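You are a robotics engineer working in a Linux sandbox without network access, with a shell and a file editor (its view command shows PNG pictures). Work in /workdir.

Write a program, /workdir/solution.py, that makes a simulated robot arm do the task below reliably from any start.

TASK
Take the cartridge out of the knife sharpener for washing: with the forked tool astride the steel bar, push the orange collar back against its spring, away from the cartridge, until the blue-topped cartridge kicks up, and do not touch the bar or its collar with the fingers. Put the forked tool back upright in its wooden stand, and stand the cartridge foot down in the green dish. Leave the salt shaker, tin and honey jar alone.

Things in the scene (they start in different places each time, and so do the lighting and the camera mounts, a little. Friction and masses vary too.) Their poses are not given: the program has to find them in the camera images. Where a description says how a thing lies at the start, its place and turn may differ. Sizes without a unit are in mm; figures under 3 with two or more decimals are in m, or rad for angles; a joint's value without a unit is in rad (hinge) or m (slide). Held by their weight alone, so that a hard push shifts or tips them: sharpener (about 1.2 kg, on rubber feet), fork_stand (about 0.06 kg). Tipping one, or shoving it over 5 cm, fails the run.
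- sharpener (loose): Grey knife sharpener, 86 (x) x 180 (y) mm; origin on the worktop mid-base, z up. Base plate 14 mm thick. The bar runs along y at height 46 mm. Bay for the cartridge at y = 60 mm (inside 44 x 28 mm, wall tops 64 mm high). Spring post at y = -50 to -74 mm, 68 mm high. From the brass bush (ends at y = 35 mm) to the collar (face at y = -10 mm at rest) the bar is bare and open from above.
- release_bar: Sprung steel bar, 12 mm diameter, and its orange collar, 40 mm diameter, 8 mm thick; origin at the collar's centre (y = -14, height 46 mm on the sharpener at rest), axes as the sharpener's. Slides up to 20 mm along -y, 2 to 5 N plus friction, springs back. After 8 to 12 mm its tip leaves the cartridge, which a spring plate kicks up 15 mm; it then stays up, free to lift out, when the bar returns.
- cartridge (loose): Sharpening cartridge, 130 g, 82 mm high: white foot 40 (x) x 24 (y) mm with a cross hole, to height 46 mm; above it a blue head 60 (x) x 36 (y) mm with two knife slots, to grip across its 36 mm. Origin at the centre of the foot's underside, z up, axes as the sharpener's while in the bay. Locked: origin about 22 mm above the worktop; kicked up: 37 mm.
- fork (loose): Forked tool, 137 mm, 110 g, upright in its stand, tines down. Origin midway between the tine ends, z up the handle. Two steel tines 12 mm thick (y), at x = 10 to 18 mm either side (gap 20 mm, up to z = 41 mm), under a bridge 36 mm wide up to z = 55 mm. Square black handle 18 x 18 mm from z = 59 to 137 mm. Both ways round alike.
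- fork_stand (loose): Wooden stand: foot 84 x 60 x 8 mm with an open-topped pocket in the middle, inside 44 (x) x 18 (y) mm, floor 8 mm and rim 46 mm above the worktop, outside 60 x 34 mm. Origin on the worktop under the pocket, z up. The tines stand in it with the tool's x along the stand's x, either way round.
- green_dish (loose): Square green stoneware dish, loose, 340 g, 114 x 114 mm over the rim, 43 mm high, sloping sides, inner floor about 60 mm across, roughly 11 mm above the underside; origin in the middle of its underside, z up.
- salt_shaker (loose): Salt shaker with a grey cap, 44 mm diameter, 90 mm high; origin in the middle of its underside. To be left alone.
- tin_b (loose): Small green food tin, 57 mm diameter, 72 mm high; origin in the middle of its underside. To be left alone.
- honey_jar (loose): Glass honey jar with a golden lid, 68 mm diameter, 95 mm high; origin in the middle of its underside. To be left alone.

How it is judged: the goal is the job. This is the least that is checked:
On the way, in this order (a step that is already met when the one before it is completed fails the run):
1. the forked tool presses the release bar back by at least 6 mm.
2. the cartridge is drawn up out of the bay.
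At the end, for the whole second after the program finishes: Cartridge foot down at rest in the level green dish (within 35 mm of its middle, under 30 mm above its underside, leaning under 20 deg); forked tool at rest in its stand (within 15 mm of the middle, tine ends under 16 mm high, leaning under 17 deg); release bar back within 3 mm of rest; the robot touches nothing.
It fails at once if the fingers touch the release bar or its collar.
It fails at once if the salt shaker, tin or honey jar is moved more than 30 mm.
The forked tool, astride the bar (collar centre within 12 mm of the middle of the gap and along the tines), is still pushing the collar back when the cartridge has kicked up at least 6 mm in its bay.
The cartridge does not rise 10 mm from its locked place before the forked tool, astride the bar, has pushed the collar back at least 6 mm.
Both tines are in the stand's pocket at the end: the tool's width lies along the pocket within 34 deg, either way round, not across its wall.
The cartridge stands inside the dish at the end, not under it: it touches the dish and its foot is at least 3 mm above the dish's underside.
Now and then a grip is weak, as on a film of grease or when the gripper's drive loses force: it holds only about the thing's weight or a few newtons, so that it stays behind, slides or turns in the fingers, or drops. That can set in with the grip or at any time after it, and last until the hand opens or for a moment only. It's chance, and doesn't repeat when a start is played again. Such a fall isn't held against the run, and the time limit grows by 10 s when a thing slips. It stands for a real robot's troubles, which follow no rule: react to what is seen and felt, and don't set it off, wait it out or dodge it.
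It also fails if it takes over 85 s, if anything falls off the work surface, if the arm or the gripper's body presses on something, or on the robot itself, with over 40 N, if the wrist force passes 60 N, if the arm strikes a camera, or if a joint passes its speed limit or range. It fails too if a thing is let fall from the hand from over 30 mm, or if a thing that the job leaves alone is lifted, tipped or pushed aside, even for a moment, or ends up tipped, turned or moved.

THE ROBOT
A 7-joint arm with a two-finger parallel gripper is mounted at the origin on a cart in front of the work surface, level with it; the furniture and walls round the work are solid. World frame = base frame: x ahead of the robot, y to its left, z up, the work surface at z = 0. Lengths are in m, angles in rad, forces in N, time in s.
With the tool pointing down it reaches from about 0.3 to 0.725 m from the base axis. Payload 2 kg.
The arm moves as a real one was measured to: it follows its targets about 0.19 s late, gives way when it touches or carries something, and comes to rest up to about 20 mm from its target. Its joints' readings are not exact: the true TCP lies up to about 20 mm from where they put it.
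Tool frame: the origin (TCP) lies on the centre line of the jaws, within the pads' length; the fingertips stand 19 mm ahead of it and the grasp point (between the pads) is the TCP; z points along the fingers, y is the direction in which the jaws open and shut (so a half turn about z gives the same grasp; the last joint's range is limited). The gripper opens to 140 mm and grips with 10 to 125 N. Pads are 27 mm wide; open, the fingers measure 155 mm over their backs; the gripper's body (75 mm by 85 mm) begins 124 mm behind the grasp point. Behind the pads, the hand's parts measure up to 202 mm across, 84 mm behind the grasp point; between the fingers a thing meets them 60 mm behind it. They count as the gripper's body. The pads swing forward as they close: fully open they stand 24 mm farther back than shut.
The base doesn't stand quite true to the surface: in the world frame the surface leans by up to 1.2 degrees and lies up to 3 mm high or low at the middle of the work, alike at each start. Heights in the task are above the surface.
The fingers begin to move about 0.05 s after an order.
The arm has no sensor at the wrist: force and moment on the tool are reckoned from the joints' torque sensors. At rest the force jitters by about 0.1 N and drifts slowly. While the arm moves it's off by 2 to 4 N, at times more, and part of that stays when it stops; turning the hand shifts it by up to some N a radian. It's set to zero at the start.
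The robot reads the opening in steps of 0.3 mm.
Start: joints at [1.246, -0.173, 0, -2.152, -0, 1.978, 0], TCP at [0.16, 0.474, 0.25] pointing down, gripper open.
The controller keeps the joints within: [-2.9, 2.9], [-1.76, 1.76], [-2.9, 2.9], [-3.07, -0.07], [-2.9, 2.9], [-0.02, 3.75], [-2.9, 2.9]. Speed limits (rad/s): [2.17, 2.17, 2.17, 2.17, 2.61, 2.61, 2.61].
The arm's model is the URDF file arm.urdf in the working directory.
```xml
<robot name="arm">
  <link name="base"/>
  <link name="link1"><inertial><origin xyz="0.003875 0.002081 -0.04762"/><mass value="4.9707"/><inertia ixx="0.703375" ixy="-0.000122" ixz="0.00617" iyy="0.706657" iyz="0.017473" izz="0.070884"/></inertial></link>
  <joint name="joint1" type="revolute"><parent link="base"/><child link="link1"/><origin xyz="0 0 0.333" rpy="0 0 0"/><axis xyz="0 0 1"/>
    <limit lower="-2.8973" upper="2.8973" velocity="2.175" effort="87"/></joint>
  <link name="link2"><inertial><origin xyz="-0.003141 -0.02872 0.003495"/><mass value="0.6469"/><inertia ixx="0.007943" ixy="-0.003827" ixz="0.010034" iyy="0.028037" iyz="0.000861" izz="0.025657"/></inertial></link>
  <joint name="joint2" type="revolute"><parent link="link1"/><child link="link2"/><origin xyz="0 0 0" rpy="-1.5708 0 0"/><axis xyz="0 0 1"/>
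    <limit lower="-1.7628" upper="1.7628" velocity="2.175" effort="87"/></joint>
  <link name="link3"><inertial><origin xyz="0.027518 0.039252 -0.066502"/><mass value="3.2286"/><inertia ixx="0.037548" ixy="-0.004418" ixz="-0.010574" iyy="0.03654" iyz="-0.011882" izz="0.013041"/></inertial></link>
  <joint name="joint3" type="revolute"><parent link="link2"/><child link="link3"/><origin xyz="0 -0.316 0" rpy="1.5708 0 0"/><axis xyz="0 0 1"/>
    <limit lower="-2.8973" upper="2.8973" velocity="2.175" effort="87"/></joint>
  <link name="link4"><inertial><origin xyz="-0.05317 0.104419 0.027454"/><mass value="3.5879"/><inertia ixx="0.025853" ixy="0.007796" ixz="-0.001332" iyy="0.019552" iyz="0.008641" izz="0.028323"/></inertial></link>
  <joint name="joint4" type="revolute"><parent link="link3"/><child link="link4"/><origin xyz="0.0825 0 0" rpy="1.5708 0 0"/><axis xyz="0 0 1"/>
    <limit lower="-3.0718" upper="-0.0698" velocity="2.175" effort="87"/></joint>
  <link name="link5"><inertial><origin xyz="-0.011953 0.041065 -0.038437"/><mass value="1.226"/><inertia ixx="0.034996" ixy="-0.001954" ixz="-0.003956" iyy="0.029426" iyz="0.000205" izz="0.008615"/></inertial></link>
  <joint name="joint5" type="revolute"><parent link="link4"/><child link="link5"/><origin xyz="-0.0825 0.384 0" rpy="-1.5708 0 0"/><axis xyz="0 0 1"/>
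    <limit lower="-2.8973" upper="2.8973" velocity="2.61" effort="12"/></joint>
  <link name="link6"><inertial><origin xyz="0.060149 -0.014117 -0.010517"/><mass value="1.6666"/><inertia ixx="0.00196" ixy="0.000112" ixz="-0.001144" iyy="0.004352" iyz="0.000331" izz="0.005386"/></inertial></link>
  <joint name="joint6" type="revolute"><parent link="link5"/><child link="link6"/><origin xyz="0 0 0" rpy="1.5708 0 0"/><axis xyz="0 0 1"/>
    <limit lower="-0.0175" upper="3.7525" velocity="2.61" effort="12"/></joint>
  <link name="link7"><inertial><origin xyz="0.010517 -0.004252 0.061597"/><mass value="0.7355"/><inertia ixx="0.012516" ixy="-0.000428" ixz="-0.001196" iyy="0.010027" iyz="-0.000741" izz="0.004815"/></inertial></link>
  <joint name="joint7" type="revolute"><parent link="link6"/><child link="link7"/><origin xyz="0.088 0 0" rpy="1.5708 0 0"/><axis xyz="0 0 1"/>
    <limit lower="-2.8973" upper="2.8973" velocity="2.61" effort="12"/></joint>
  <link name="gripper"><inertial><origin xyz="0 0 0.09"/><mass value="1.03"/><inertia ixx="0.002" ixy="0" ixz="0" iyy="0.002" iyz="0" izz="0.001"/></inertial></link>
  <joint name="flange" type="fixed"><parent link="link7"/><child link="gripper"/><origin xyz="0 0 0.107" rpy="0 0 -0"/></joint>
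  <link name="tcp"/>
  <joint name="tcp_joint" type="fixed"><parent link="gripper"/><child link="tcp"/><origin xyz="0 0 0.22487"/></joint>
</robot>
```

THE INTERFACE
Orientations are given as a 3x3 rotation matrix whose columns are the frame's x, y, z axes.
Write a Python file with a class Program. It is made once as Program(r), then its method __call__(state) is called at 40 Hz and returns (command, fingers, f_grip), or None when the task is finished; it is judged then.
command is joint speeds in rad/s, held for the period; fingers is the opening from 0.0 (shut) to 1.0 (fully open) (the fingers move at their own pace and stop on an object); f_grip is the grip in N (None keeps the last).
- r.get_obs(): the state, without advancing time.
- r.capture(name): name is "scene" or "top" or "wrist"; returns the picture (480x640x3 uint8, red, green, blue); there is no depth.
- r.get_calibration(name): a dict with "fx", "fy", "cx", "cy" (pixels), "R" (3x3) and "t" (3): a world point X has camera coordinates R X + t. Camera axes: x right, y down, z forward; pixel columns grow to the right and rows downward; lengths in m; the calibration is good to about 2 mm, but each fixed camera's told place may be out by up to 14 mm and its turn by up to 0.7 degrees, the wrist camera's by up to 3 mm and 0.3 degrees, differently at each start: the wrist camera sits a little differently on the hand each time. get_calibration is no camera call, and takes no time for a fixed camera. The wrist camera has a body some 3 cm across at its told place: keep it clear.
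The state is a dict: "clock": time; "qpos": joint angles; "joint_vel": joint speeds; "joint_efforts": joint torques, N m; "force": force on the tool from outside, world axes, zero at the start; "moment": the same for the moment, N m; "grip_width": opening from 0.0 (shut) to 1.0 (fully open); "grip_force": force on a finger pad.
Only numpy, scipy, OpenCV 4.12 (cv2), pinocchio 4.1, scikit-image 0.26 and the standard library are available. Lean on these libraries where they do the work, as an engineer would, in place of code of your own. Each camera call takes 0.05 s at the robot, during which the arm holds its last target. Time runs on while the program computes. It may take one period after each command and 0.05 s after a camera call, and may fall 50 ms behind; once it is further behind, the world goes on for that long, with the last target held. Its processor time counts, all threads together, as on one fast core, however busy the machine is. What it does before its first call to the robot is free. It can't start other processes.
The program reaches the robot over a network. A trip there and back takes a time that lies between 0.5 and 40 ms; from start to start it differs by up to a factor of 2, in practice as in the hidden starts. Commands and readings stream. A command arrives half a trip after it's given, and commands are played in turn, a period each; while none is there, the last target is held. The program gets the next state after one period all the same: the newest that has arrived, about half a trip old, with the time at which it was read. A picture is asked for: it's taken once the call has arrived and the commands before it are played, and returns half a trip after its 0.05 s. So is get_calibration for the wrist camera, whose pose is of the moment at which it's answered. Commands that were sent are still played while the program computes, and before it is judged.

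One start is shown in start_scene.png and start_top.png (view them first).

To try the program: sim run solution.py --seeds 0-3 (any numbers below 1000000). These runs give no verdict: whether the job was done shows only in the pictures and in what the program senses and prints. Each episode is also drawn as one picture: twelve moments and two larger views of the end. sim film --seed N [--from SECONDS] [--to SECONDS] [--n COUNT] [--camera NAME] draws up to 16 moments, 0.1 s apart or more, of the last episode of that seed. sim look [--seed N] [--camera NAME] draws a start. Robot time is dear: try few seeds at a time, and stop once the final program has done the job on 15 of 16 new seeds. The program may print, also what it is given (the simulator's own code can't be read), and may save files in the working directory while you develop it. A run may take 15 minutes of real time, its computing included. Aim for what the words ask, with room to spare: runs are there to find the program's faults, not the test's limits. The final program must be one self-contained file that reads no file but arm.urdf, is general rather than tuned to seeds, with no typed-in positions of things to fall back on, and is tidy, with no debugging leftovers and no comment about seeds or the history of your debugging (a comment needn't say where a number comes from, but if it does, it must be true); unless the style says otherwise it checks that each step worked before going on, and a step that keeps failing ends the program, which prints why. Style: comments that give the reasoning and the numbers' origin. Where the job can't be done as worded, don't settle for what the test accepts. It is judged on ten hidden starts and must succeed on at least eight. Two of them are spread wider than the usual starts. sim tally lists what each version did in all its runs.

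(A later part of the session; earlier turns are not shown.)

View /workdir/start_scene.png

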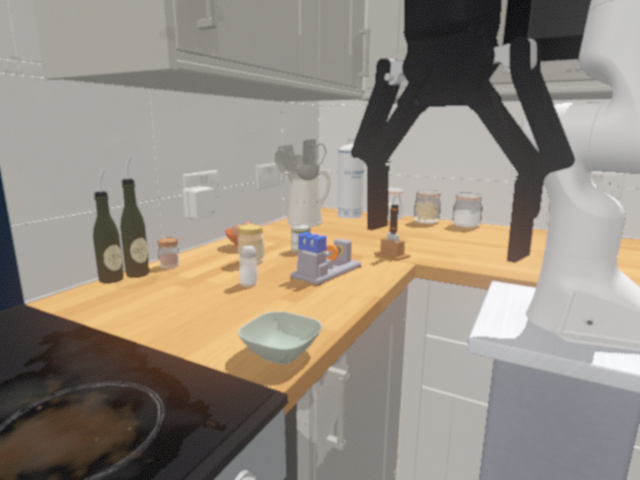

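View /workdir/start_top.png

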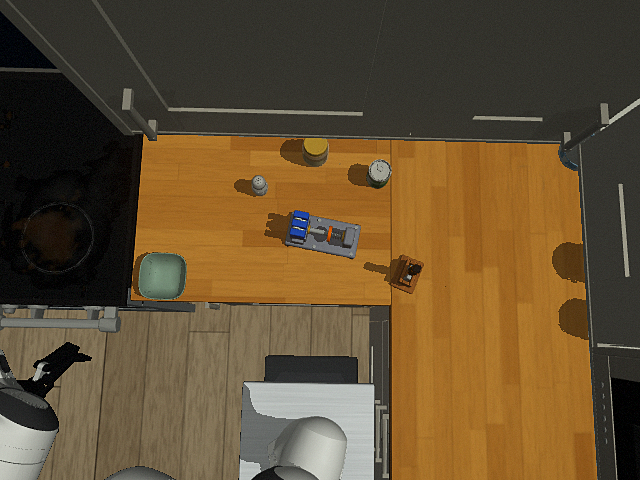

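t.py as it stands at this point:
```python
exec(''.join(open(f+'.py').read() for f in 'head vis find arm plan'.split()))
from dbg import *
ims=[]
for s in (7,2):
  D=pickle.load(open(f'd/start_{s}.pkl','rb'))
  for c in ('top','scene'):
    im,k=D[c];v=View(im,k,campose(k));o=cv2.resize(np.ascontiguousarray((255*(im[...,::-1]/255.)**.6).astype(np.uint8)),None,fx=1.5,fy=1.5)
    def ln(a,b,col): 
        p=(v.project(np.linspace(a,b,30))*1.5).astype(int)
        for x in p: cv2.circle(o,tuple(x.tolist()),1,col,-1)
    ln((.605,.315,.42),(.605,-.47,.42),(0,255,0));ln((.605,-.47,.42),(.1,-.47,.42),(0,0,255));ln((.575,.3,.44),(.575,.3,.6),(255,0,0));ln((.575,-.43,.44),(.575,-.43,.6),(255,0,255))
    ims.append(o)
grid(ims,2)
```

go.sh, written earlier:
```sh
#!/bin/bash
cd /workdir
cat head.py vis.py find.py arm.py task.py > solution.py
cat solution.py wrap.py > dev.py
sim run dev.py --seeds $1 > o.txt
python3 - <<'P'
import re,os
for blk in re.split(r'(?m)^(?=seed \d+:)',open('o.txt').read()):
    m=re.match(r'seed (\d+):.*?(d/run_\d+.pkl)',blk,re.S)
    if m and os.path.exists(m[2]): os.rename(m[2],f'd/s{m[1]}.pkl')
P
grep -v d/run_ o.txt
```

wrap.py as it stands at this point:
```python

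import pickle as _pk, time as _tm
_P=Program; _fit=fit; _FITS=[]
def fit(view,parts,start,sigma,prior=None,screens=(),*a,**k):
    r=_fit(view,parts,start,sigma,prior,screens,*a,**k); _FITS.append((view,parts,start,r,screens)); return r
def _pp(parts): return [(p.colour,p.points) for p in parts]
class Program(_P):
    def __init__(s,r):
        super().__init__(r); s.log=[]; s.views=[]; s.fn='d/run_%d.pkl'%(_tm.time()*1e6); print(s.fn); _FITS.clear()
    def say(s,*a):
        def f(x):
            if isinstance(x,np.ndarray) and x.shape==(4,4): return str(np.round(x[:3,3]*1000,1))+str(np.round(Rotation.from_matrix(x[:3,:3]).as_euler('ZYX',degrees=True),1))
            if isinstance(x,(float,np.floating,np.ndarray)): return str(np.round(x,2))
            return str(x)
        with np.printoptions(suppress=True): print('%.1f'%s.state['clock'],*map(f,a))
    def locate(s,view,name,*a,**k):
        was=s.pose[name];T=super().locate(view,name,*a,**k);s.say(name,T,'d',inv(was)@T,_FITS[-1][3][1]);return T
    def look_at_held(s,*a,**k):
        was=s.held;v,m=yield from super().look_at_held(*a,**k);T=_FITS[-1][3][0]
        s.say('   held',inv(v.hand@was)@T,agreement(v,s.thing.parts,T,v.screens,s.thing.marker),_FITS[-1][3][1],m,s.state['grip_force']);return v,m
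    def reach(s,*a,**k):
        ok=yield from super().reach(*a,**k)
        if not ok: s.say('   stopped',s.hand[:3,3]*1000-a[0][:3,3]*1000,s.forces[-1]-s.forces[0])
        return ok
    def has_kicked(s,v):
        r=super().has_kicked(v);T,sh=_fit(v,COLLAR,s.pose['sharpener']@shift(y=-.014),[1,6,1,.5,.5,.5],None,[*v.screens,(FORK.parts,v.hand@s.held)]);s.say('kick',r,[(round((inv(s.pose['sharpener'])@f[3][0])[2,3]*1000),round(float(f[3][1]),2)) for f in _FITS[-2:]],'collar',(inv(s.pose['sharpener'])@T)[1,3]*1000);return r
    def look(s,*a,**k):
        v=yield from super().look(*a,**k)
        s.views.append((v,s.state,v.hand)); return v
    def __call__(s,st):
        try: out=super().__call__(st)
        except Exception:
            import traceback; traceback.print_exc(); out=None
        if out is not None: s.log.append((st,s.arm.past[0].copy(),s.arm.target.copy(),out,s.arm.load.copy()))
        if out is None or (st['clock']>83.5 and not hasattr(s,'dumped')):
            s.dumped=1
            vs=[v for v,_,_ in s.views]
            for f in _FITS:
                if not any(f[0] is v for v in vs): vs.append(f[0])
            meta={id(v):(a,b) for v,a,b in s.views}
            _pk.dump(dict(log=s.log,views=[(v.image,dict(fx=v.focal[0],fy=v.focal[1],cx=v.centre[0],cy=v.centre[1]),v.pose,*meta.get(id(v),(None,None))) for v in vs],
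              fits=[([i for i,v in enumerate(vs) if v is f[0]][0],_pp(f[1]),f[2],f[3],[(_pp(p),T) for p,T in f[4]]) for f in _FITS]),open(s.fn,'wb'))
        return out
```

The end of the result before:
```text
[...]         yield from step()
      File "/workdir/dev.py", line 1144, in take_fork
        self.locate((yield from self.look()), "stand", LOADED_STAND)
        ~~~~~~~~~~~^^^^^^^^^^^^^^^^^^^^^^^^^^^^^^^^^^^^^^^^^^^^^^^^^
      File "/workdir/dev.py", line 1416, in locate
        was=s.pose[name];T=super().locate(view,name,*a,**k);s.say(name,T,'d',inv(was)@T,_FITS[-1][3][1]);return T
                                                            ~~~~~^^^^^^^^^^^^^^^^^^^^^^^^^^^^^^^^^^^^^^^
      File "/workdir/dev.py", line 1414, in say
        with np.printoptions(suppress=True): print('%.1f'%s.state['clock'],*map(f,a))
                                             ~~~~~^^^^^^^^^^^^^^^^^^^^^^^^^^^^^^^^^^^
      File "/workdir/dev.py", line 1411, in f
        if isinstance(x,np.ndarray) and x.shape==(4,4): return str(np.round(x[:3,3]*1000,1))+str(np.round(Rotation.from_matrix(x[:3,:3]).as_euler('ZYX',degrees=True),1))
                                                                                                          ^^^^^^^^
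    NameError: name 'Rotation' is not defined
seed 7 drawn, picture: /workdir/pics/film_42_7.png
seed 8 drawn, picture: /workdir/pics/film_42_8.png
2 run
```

```bash
cd /workdir; sed -i 's/^import pickle as _pk, time as _tm/import pickle as _pk, time as _tm\nfrom scipy.spatial.transform import Rotation/' wrap.py; ./go.sh 7-8 touch.py; wc -l solution.py
```

```text
seed 7: ran (61.94 s, 2.52 s of it while the program computed)
  peaks (forces smoothed over 0.04 s; joint_speed as a share of its limit): {'wrist_N': 5.52, 'joint_speed': 0.55}
  printed:
    1.5 stand [586.  337.    4.1][-7.  -1.9  0.3] d [19.9  2.5  4.1][ 1.4 -1.9  0.3] 0.95
    2.3 stand [583.6 337.6   5. ][-7.  -1.9  0.2] d [-2.3  0.3  1. ][-0.  -0.  -0.1] 0.99
    3.7    stopped [  0.96   0.33 -23.93] [-0.82  0.36 -1.73]
    3.9    held [-3.2 -0.3 -0.7][-0.  -0.3  0. ] 0.78 0.73 False 7.67
    4.6 s, take_fork: the grip on the fork does not hold.
    5.6 stand [582.7 338.5   5.3][-6.9 -1.9  0. ] d [-1.1  0.7  0.3][ 0.2  0.1 -0.2] 0.99
    7.5 s: the fork has slipped by 5 mm.
    7.5    held [-2.6  0.   6.3][ 0.  -2.6 -0.2] 0.56 0.75 True 68.05
    8.2    stopped [-1.93 -0.48  5.25] [-7.11 -5.25 17.07]
    8.5 s, take_fork: the grip on the fork does not hold.
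    9.4 stand [583.4 338.3   5. ][-6.6 -1.9 -0.1] d [ 0.8 -0.1 -0.4][ 0.3 -0.  -0.1] 0.99
    11.3    held [-2.8 -0.3 -5.1][0.  3.  0.1] 0.61 0.68 False 68.1
    12.2    held [-2.  -0.5 -8.4][-0.1  4.2  0. ] 0.61 0.69 False 68.1
    14.8    held [ -0.4  -0.4 -12.9][0.  6.7 0.1] 0.56 0.62 False 68.08
    14.8 sharpener [430.9 101.7   4.6][-8.7 -2.3  1.3] d [-4.2 -2.1  0.5][ 1.8 -2.3  1.3] 0.97
    16.0 s: the fork has slipped by 11 mm.
    16.0    held [ -0.3  -0.3 -10.6][-0.   5.5  0. ] 0.54 0.5 True 67.97
    16.0 sharpener [428.1 105.2   4.8][-8.5 -2.1  1.2] d [-3.3  3.1  0.2][ 0.2  0.3 -0.1] 0.96
    16.0 s, release_catch: the fork has slipped, and goes back for a new grip.
    18.7    held [ 1.1 -0.1 -0.3][-0.  -0.8 -0. ] 0.76 0.74 False 67.98
    18.7 stand [585.2 337.3   5. ][-6.8 -1.9 -0.1] d [ 1.9 -0.8  0. ][-0.2 -0.  -0. ] 1.0
    19.8 s: the fork has slipped by 7 mm.
    19.8    held [ 0.2 -0.  -3.4][-0.   1.9 -0. ] 0.66 0.65 True 67.98
    19.8 stand [582.6 339.2   4.6][-6.6 -2.3  0.2] d [-2.8  1.5 -0.4][ 0.2 -0.4  0.3] 1.0
    22.4    stopped [ 0.18 -0.31  0.41] [-0.36 -0.76  7.86]
    22.6 s: the fork has slipped by 6 mm.
    22.6    held [ 6.7  0.3 17.3][-0.  -9.3 -0. ] 0.26 0.55 True 68.0
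    24.0 stand [584.  337.9   4.6][-6.6 -2.2  0.5] d [ 1.5 -1.1 -0.1][0.  0.  0.3] 1.0
    24.6 stand [583.3 338.4   5. ][-6.5 -2.1  0. ] d [-0.7  0.4  0.5][ 0.1  0.2 -0.4] 0.99
    26.6 s: the fork has slipped by 5 mm.
    26.6    held [-2.4 -0.   4.7][ 0.  -1.9 -0.2] 0.45 0.69 True 68.18
    27.5    stopped [1.18 0.8  5.03] [-0.85  0.36  3.59]
    27.8 s, take_fork: the grip on the fork does not hold.
    28.7 stand [584.9 339.2   5.5][-6.4 -2.   0.1] d [1.5 0.9 0.5][0.1 0.1 0.1] 0.99
    30.6    held [-1.3 -0.1  2.7][ 0.  -1.5 -0.2] 0.59 0.74 False 68.03
    31.5    held [-0.8 -0.4 -9.3][-0.1  4.4 -0. ] 0.6 0.67 False 68.03
    34.2 s: the fork has slipped by 11 mm.
    34.2    held [ -0.   -0.3 -10.9][-0.   5.7  0.1] 0.55 0.65 True 67.99
    34.2 sharpener [430.7 102.7   5.6][-8.6 -2.4  1.3] d [ 2.9 -2.1  0.8][-0.1 -0.3  0.1] 0.96
    34.2 s, release_catch: the fork has slipped, and goes back for a new grip.
    36.3 s: the fork has slipped by 6 mm.
    36.3    held [ 6.7 -0.3 -0.6][-0.  -4.6  0. ] 0.44 0.63 True 67.98
    36.3 stand [587.2 338.3   4.6][-6.4 -2.2  0.2] d [ 2.4 -0.6 -1. ][ 0.1 -0.2  0.1] 1.0
    37.5    held [-2.1 -0.2 -8.1][-0.   5.6 -0. ] 0.55 0.64 False 68.05
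    37.5 stand [584.6 339.3   4.9][-6.4 -2.   0.3] d [-2.7  0.8  0.4][-0.   0.2  0.1] 0.99
    40.5 s: the fork has slipped by 7 mm.
    40.5    held [-4.1  0.  -1.9][0.  3.3 0.1] 0.4 0.57 True 68.15
    42.0 stand [585.6 338.6   4.8][-6.5 -2.1  0.4] d [ 1.  -0.7 -0.1][-0.1 -0.1  0.1] 1.0
    42.5 stand [584.8 339.3   6. ][-6.3 -2.   0.4] d [-0.8  0.7  1.2][0.1 0.1 0. ] 1.0
    44.4    held [-3.1 -0.1 -6.5][0.  3.6 0.2] 0.52 0.67 False 68.06
    45.2    held [ -1.9  -0.3 -10. ][-0.1  4.9  0. ] 0.53 0.66 False 68.06
    47.9    held [ 0.4 -0.5  1.9][-0.1 -1.3 -0.1] 0.49 0.69 False 31.08
    47.9 sharpener [430.3 102.7   5.5][-8.6 -2.3  1.2] d [-0.4 -0.1 -0.1][-0.   0.1 -0.1] 0.96
    49.0 s: the fork has slipped by 7 mm.
    49.0    held [ 7.2 -0.1 16.4][-0.  -9.4 -0. ] 0.39 0.58 True 31.08
    49.0 sharpener [428.  105.6   5. ][-8.5 -2.2  1.2] d [-2.7  2.6 -0.4][0.2 0.1 0.1] 0.95
    49.0 s, release_catch: the fork has slipped, and goes back for a new grip.
    51.8    held [ 1.2 -0.2 -0.2][-0.1 -0.6 -0. ] 0.81 0.73 False 31.08
    51.8 stand [586.9 338.1   5. ][-6.5 -2.   0. ] d [ 2.2 -1.  -1.1][-0.2  0.  -0.3] 1.0
    52.8    held [-0.9 -0.1 -1.8][-0.   1.6  0. ] 0.58 0.67 False 31.09
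    52.8 stand [584.2 339.9   5. ][-6.3 -1.9  0.1] d [-3.   1.5  0.1][0.2 0.1 0.1] 1.0
    55.8 s: the fork has slipped by 5 mm.
    55.8    held [-4.1  0.3  6.2][-0.  -1.1 -0.1] 0.57 0.6 True 31.08
    57.2 stand [585.  339.1   5. ][-6.3 -1.8  0.1] d [ 0.9 -0.7  0. ][0.1 0.1 0. ] 1.0
    57.8 stand [584.9 339.1   5.5][-6.4 -1.8  0. ] d [-0.1  0.   0.4][-0.1  0.1 -0.1] 0.99
    59.6 s: the fork has slipped by 6 mm.
    59.6    held [-2.3 -0.1  3.5][ 0.  -1.6 -0.1] 0.59 0.71 True 68.12
    60.3    stopped [-1.91 -0.47  5.4 ] [-8.1  -4.39 21.2 ]
    60.6 s, take_fork: the grip on the fork does not hold.
    Stopped: take_fork keeps failing.
seed 8: ran (41.32 s, 0.23 s of it while the program computed)
  peaks (forces smoothed over 0.04 s; joint_speed as a share of its limit): {'wrist_N': 5.27, 'joint_speed': 0.55}
  printed:
    2.9 stand [ 489.1 -244.3    2.1][-10.1  -1.7  -1.3] d [14.2 -6.7  2.1][ 3.1 -1.7 -1.3] 0.94
    3.7 stand [ 488.9 -242.8    2.2][-10.1  -1.9  -1.2] d [-0.5  1.5  0.2][-0.1 -0.2  0.1] 0.99
    5.6    held [0.3 0.2 0.2][-0.  -0.2 -0. ] 0.81 0.74 False 68.08
    6.4    held [0.6 0.1 0.1][-0.  -0.2 -0.1] 0.81 0.77 False 68.08
    8.8    held [-0.5  0.2 -0.6][-0.1  0.5 -0. ] 0.84 0.65 False 67.99
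    8.8 sharpener [550.  -22.3   4.7][13.4 -1.9 -0.6] d [4.9 4.2 2.6][ 1.9 -1.9 -0.6] 0.96
    9.9    held [-0.5  0.1 -0.1][-0.   0.3 -0. ] 0.81 0.44 False 68.02
    9.9 sharpener [548.8 -19.3   6.4][13.6 -2.1 -0.4] d [-0.4  3.2  1.8][ 0.1 -0.2  0.2] 0.95
    12.0    held [-0.5  0.  -0.2][-0.   0.3 -0. ] 0.84 0.41 False 68.02
    13.7    stopped [-3.03 -0.69 -1.63] [-1.17  0.3   0.22]
    13.7 TOUCH x [ 5.5  8.1 24.5][0.1 0.2 0.1]
    15.5    stopped [4.2  1.08 1.4 ] [ 1.47  0.55 -0.89]
    15.5 TOUCH x [-4.2  8.  27.2][-0.  -0.2 -0.1]
    17.9    stopped [ 1.21 -0.23  6.44] [-0.44 -0.51  3.55]
    17.9 TOUCH z [ 1.7  7.3 11.4][-0.1 -0.2 -0.1]
    20.2    held [-0.6  0.4 -0.3][-0.   0.4 -0. ] 0.84 0.57 False 68.09
    20.2 kick True [(33, 0.91), (33, 0.91)] collar -14.82
    21.5    held [-0.5  0.  -0.1][-0.   0.4 -0. ] 0.81 0.4 False 68.46
    24.1    held [ 0.3 -0.  -0.1][-0.  -0.1 -0. ] 0.81 0.8 False 68.44
    24.1 stand [ 489.2 -245.5    1.9][-10.2  -2.1  -1.1] d [ 0.8 -2.7 -0.4][-0.1 -0.1  0.1] 1.0
    25.1    held [-0. -0.  0.][-0.  0. -0.] 0.81 0.8 False 68.43
    25.1 stand [ 488.8 -242.4    2.1][-9.9 -2.1 -1.4] d [-1.   3.   0.3][ 0.4 -0.  -0.3] 1.0
    27.1    stopped [-0.18 -0.03  2.16] [-4.12  3.34 11.36]
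    27.3    held [-0.9  0.1 -0.1][-0.   0.5 -0. ] 0.84 0.7 False 68.6
    28.6 stand [ 488.8 -243.1    2.4][-10.1  -2.1  -1.1] d [ 0.2 -0.7  0.2][-0.3 -0.   0.3] 1.0
    31.4 sharpener [550.3 -16.4   8.3][13.7 -1.2  0.6] d [2.2 2.4 1.8][0.2 0.9 1. ] 0.92
    33.0    held [-0.6  0.1  0.8][ 0.  -0.1 -0.1] 0.98 0.73 False 68.73
    33.9    held [-0.6  0.   0.4][ 0.   0.  -0.1] 0.96 0.72 False 68.96
    36.1    held [-0.4  0.   0.6][ 0.   0.1 -0.1] 0.98 0.72 False 68.91
    36.1 dish [471.1 298.4   4. ][20.5 -2.1 -0.5] d [ 9.3 14.   1.9][ 2.3 -2.1 -0.5] 1.0
    37.4    held [ 0.2 -0.   0.5][ 0.  -0.4 -0. ] 0.98 0.78 False 69.02
    37.4 dish [469.9 300.3   5. ][20.8 -3.1 -0.4] d [-0.4  2.2  1. ][ 0.3 -1.   0.1] 1.0
    38.7    stopped [-0.18  0.05 10.96] [-1.51  0.1   5.06]
    Done: the fork is in its stand and the cartridge stands in the dish.
seed 7 drawn, picture: /workdir/pics/film_44_7.png
seed 8 drawn, picture: /workdir/pics/film_44_8.png
2 run
1399 solution.py
```

```bash
cd /workdir; wc -l head.py vis.py find.py arm.py plan.py task.py; cat > t.py <<'E'
exec(open('v.py').read().split("if __name")[0])
ims=[];ims2=[]
for s,ks in ((7,(2,4,7,8)),(8,(3,))):
  D=load(s)
  for k in ks:
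    F=[F for F in D['fits'] if F[0]==k][0];v=D['V'][k];scr=[(up(p),T) for p,T in F[4]]
    ims.append(overlay(globals(),v,[(FORK.parts,F[2],scr)],(70,170),5,np.array([298,265.])))
    v.image=np.dstack([np.uint8(np.clip(v.map('band')*127,0,255))]*3);ims2.append(overlay(globals(),v,[(FORK.parts,F[3][0],scr)],(70,170),5,np.array([298,265.])))
grid(ims+ims2,5)
E
python3 t.py
```

View /workdir/m.png

```text
   30 head.py
  364 vis.py
  138 find.py
  105 arm.py
  166 plan.py
  596 task.py
 1399 total
```

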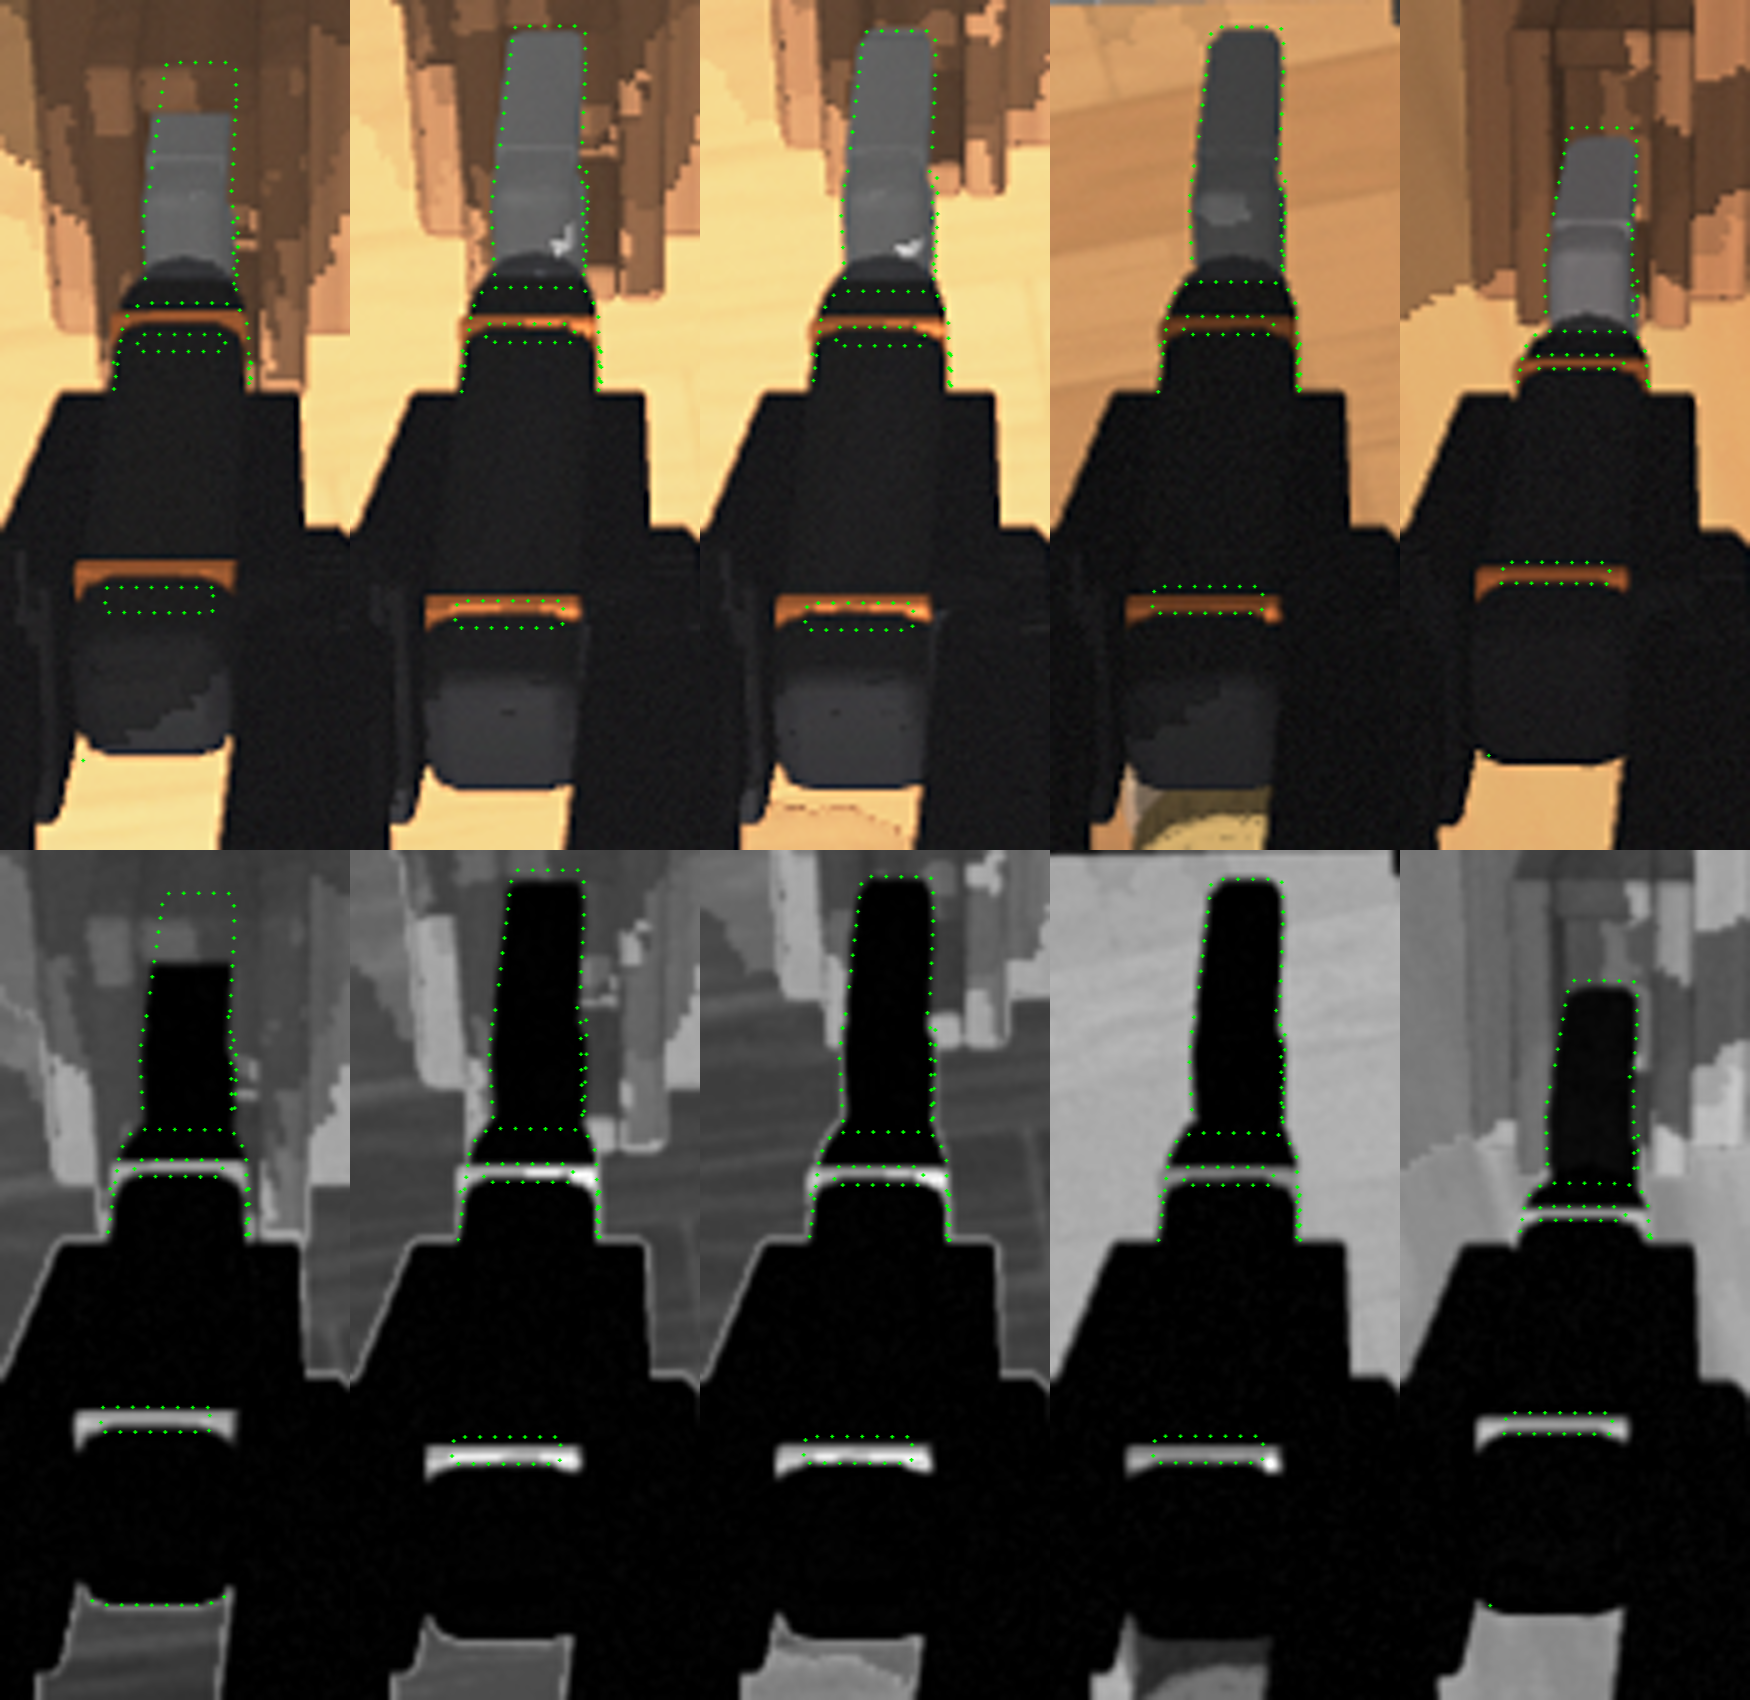

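```bash
cd /workdir; cat > t.py <<'E'
exec(open('v.py').read().split("if __name")[0])
Ds={s:load(s) for s in range(1,9)}
# band edges in the hover view and the view at grasp height, pose from stand+handle
rows=[]
zs=np.arange(60,137,.1)
for s,D in Ds.items():
  for k in ((1,2) if s<7 else (1,3) if s==7 else (1,)):
    v=D['V'][k];st,hand=D['views'][k][3:];scr=[(gripper(st['grip_width']),hand)]
    T=[F for F in D['fits'] if F[0]==1 and F[1][0][0]=='brown'][0][3][0]
    T,sh=fit(v,LOADED_STAND,T,[5,5,5,1,1,2],None,scr);T=T@POCKET
    T,_=fit(v,TINES+HANDLE,T,[2,2,.01,1,.01,1],None,scr+[(STAND,T@inv(POCKET))])
    ang=np.arctan2(*(lambda e:(-e[0],e[2]-.1))(apply(inv(T),v.pose[:3,3])))/DEG
    px=v.project(apply(T,np.c_[zs*0-9.3,zs*0,zs]*MM));y=sample(v.map('band'),px[None])[0];r=[]
    for a,b in((66,82),(118,133)):
        m=(zs>a)&(zs<b);yy=y[m]-y[m].min();h=zs[m][yy>yy.max()/2];r+=[h.min(),h.max()]
    print(s,k,round(ang,1),np.array(r),T[2,3]*1000-8)
for rad,prad,z0 in ((3,3,2),(2,3,2),(2,3,0),(1,3,2),(2,2,2)):
  out=[]
  P=[box("grey", 43, 90, (z0, 14), rad), box("grey", 22, (-74, -50), (10, 68), prad)]+SHARPENER[2:]
  for s,D in Ds.items():
    for F in D['fits']:
      if D['views'][F[0]][3] is None or F[1][0][0]!='grey' or F[1][-1][0]!='blue' or F[1][0][1][:,1].max()<.08: continue
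      v=D['V'][F[0]];scr=[(up(p),T) for p,T in F[4]];T0,_=fit(v,LOADED_SHARPENER,F[3][0],NEXT_LOOK,None,scr)
      T,sh=fit(v,P+LOADED_SHARPENER[4:],T0,NEXT_LOOK,None,scr);H,_=fit(v,HEAD,T@LOCKED,[5,5,10,.1,.1,.1],None,scr);C,_=fit(v,COLLAR,T,[5,5,10,.1,.1,.1],None,scr)
      out.append(np.r_[(inv(T0)@T)[:3,3]*1000,sh,(inv(T@LOCKED)@H)[:3,3]*1000,(inv(T)@C)[:3,3]*1000])
  print(rad,prad,z0,np.mean(out,0))
E
python3 t.py
```

```text
1 1 25.6 [ 70.5  75.7 123.2 126.6] -0.3948786579020691
1 2 33.2 [ 71.7  74.9 124.1 127. ] 0.1508421706299501
2 1 23.4 [ 71.1  75.8 123.5 127.7] -0.030428812771424063
2 2 30.2 [ 70.8  74.7 123.4 126.1] 0.5080114170763164
3 1 29.3 [ 70.6  75.3 123.4 126.7] 1.0957100550360241
3 2 37.5 [ 72.3  75.4 124.9 127.5] 1.8189895587501343
4 1 22.8 [ 71.5  76.3 123.4 126.8] -0.011238370949325116
4 2 29.3 [ 72.1  75.1 124.3 126.8] 0.44051480540367827
5 1 22.5 [ 70.6  75.6 123.3 127.2] 2.2839886391250506
5 2 28.2 [ 73.6  77.7 126.3 129.1] 1.9264544818795581
6 1 34.0 [ 70.8  74.8 123.6 126.6] 3.768287630392427
6 2 43.4 [ 72.5  75.2 124.8 127.2] 4.081679154661307
7 1 30.5 [ 70.7  74.4 123.  126.3] 5.14757011223786
7 3 34.4 [ 70.9  74.9 123.4 126.7] 5.323921715283383
8 1 25.3 [ 70.5  75.5 123.4 127.5] 2.549646728618786
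3 3 2 [ 0.01 -0.   -0.01  0.96  0.1   0.17 -0.34  1.6  -0.96 -3.4 ]
2 3 2 [ 0.36 -0.01 -0.67  0.95 -0.15  0.17  0.22  1.46 -1.02 -3.13]
2 3 0 [ 0.86 -0.   -0.66  0.93 -0.13  0.17  0.26  1.35 -1.05 -3.3 ]
1 3 2 [ 0.69 -0.02 -1.05  0.92 -0.25  0.16  0.58  1.34 -1.05 -2.96]
2 2 2 [ 0.41  0.   -0.9   0.95 -0.19  0.15  0.41  1.48 -1.06 -3.02]
```

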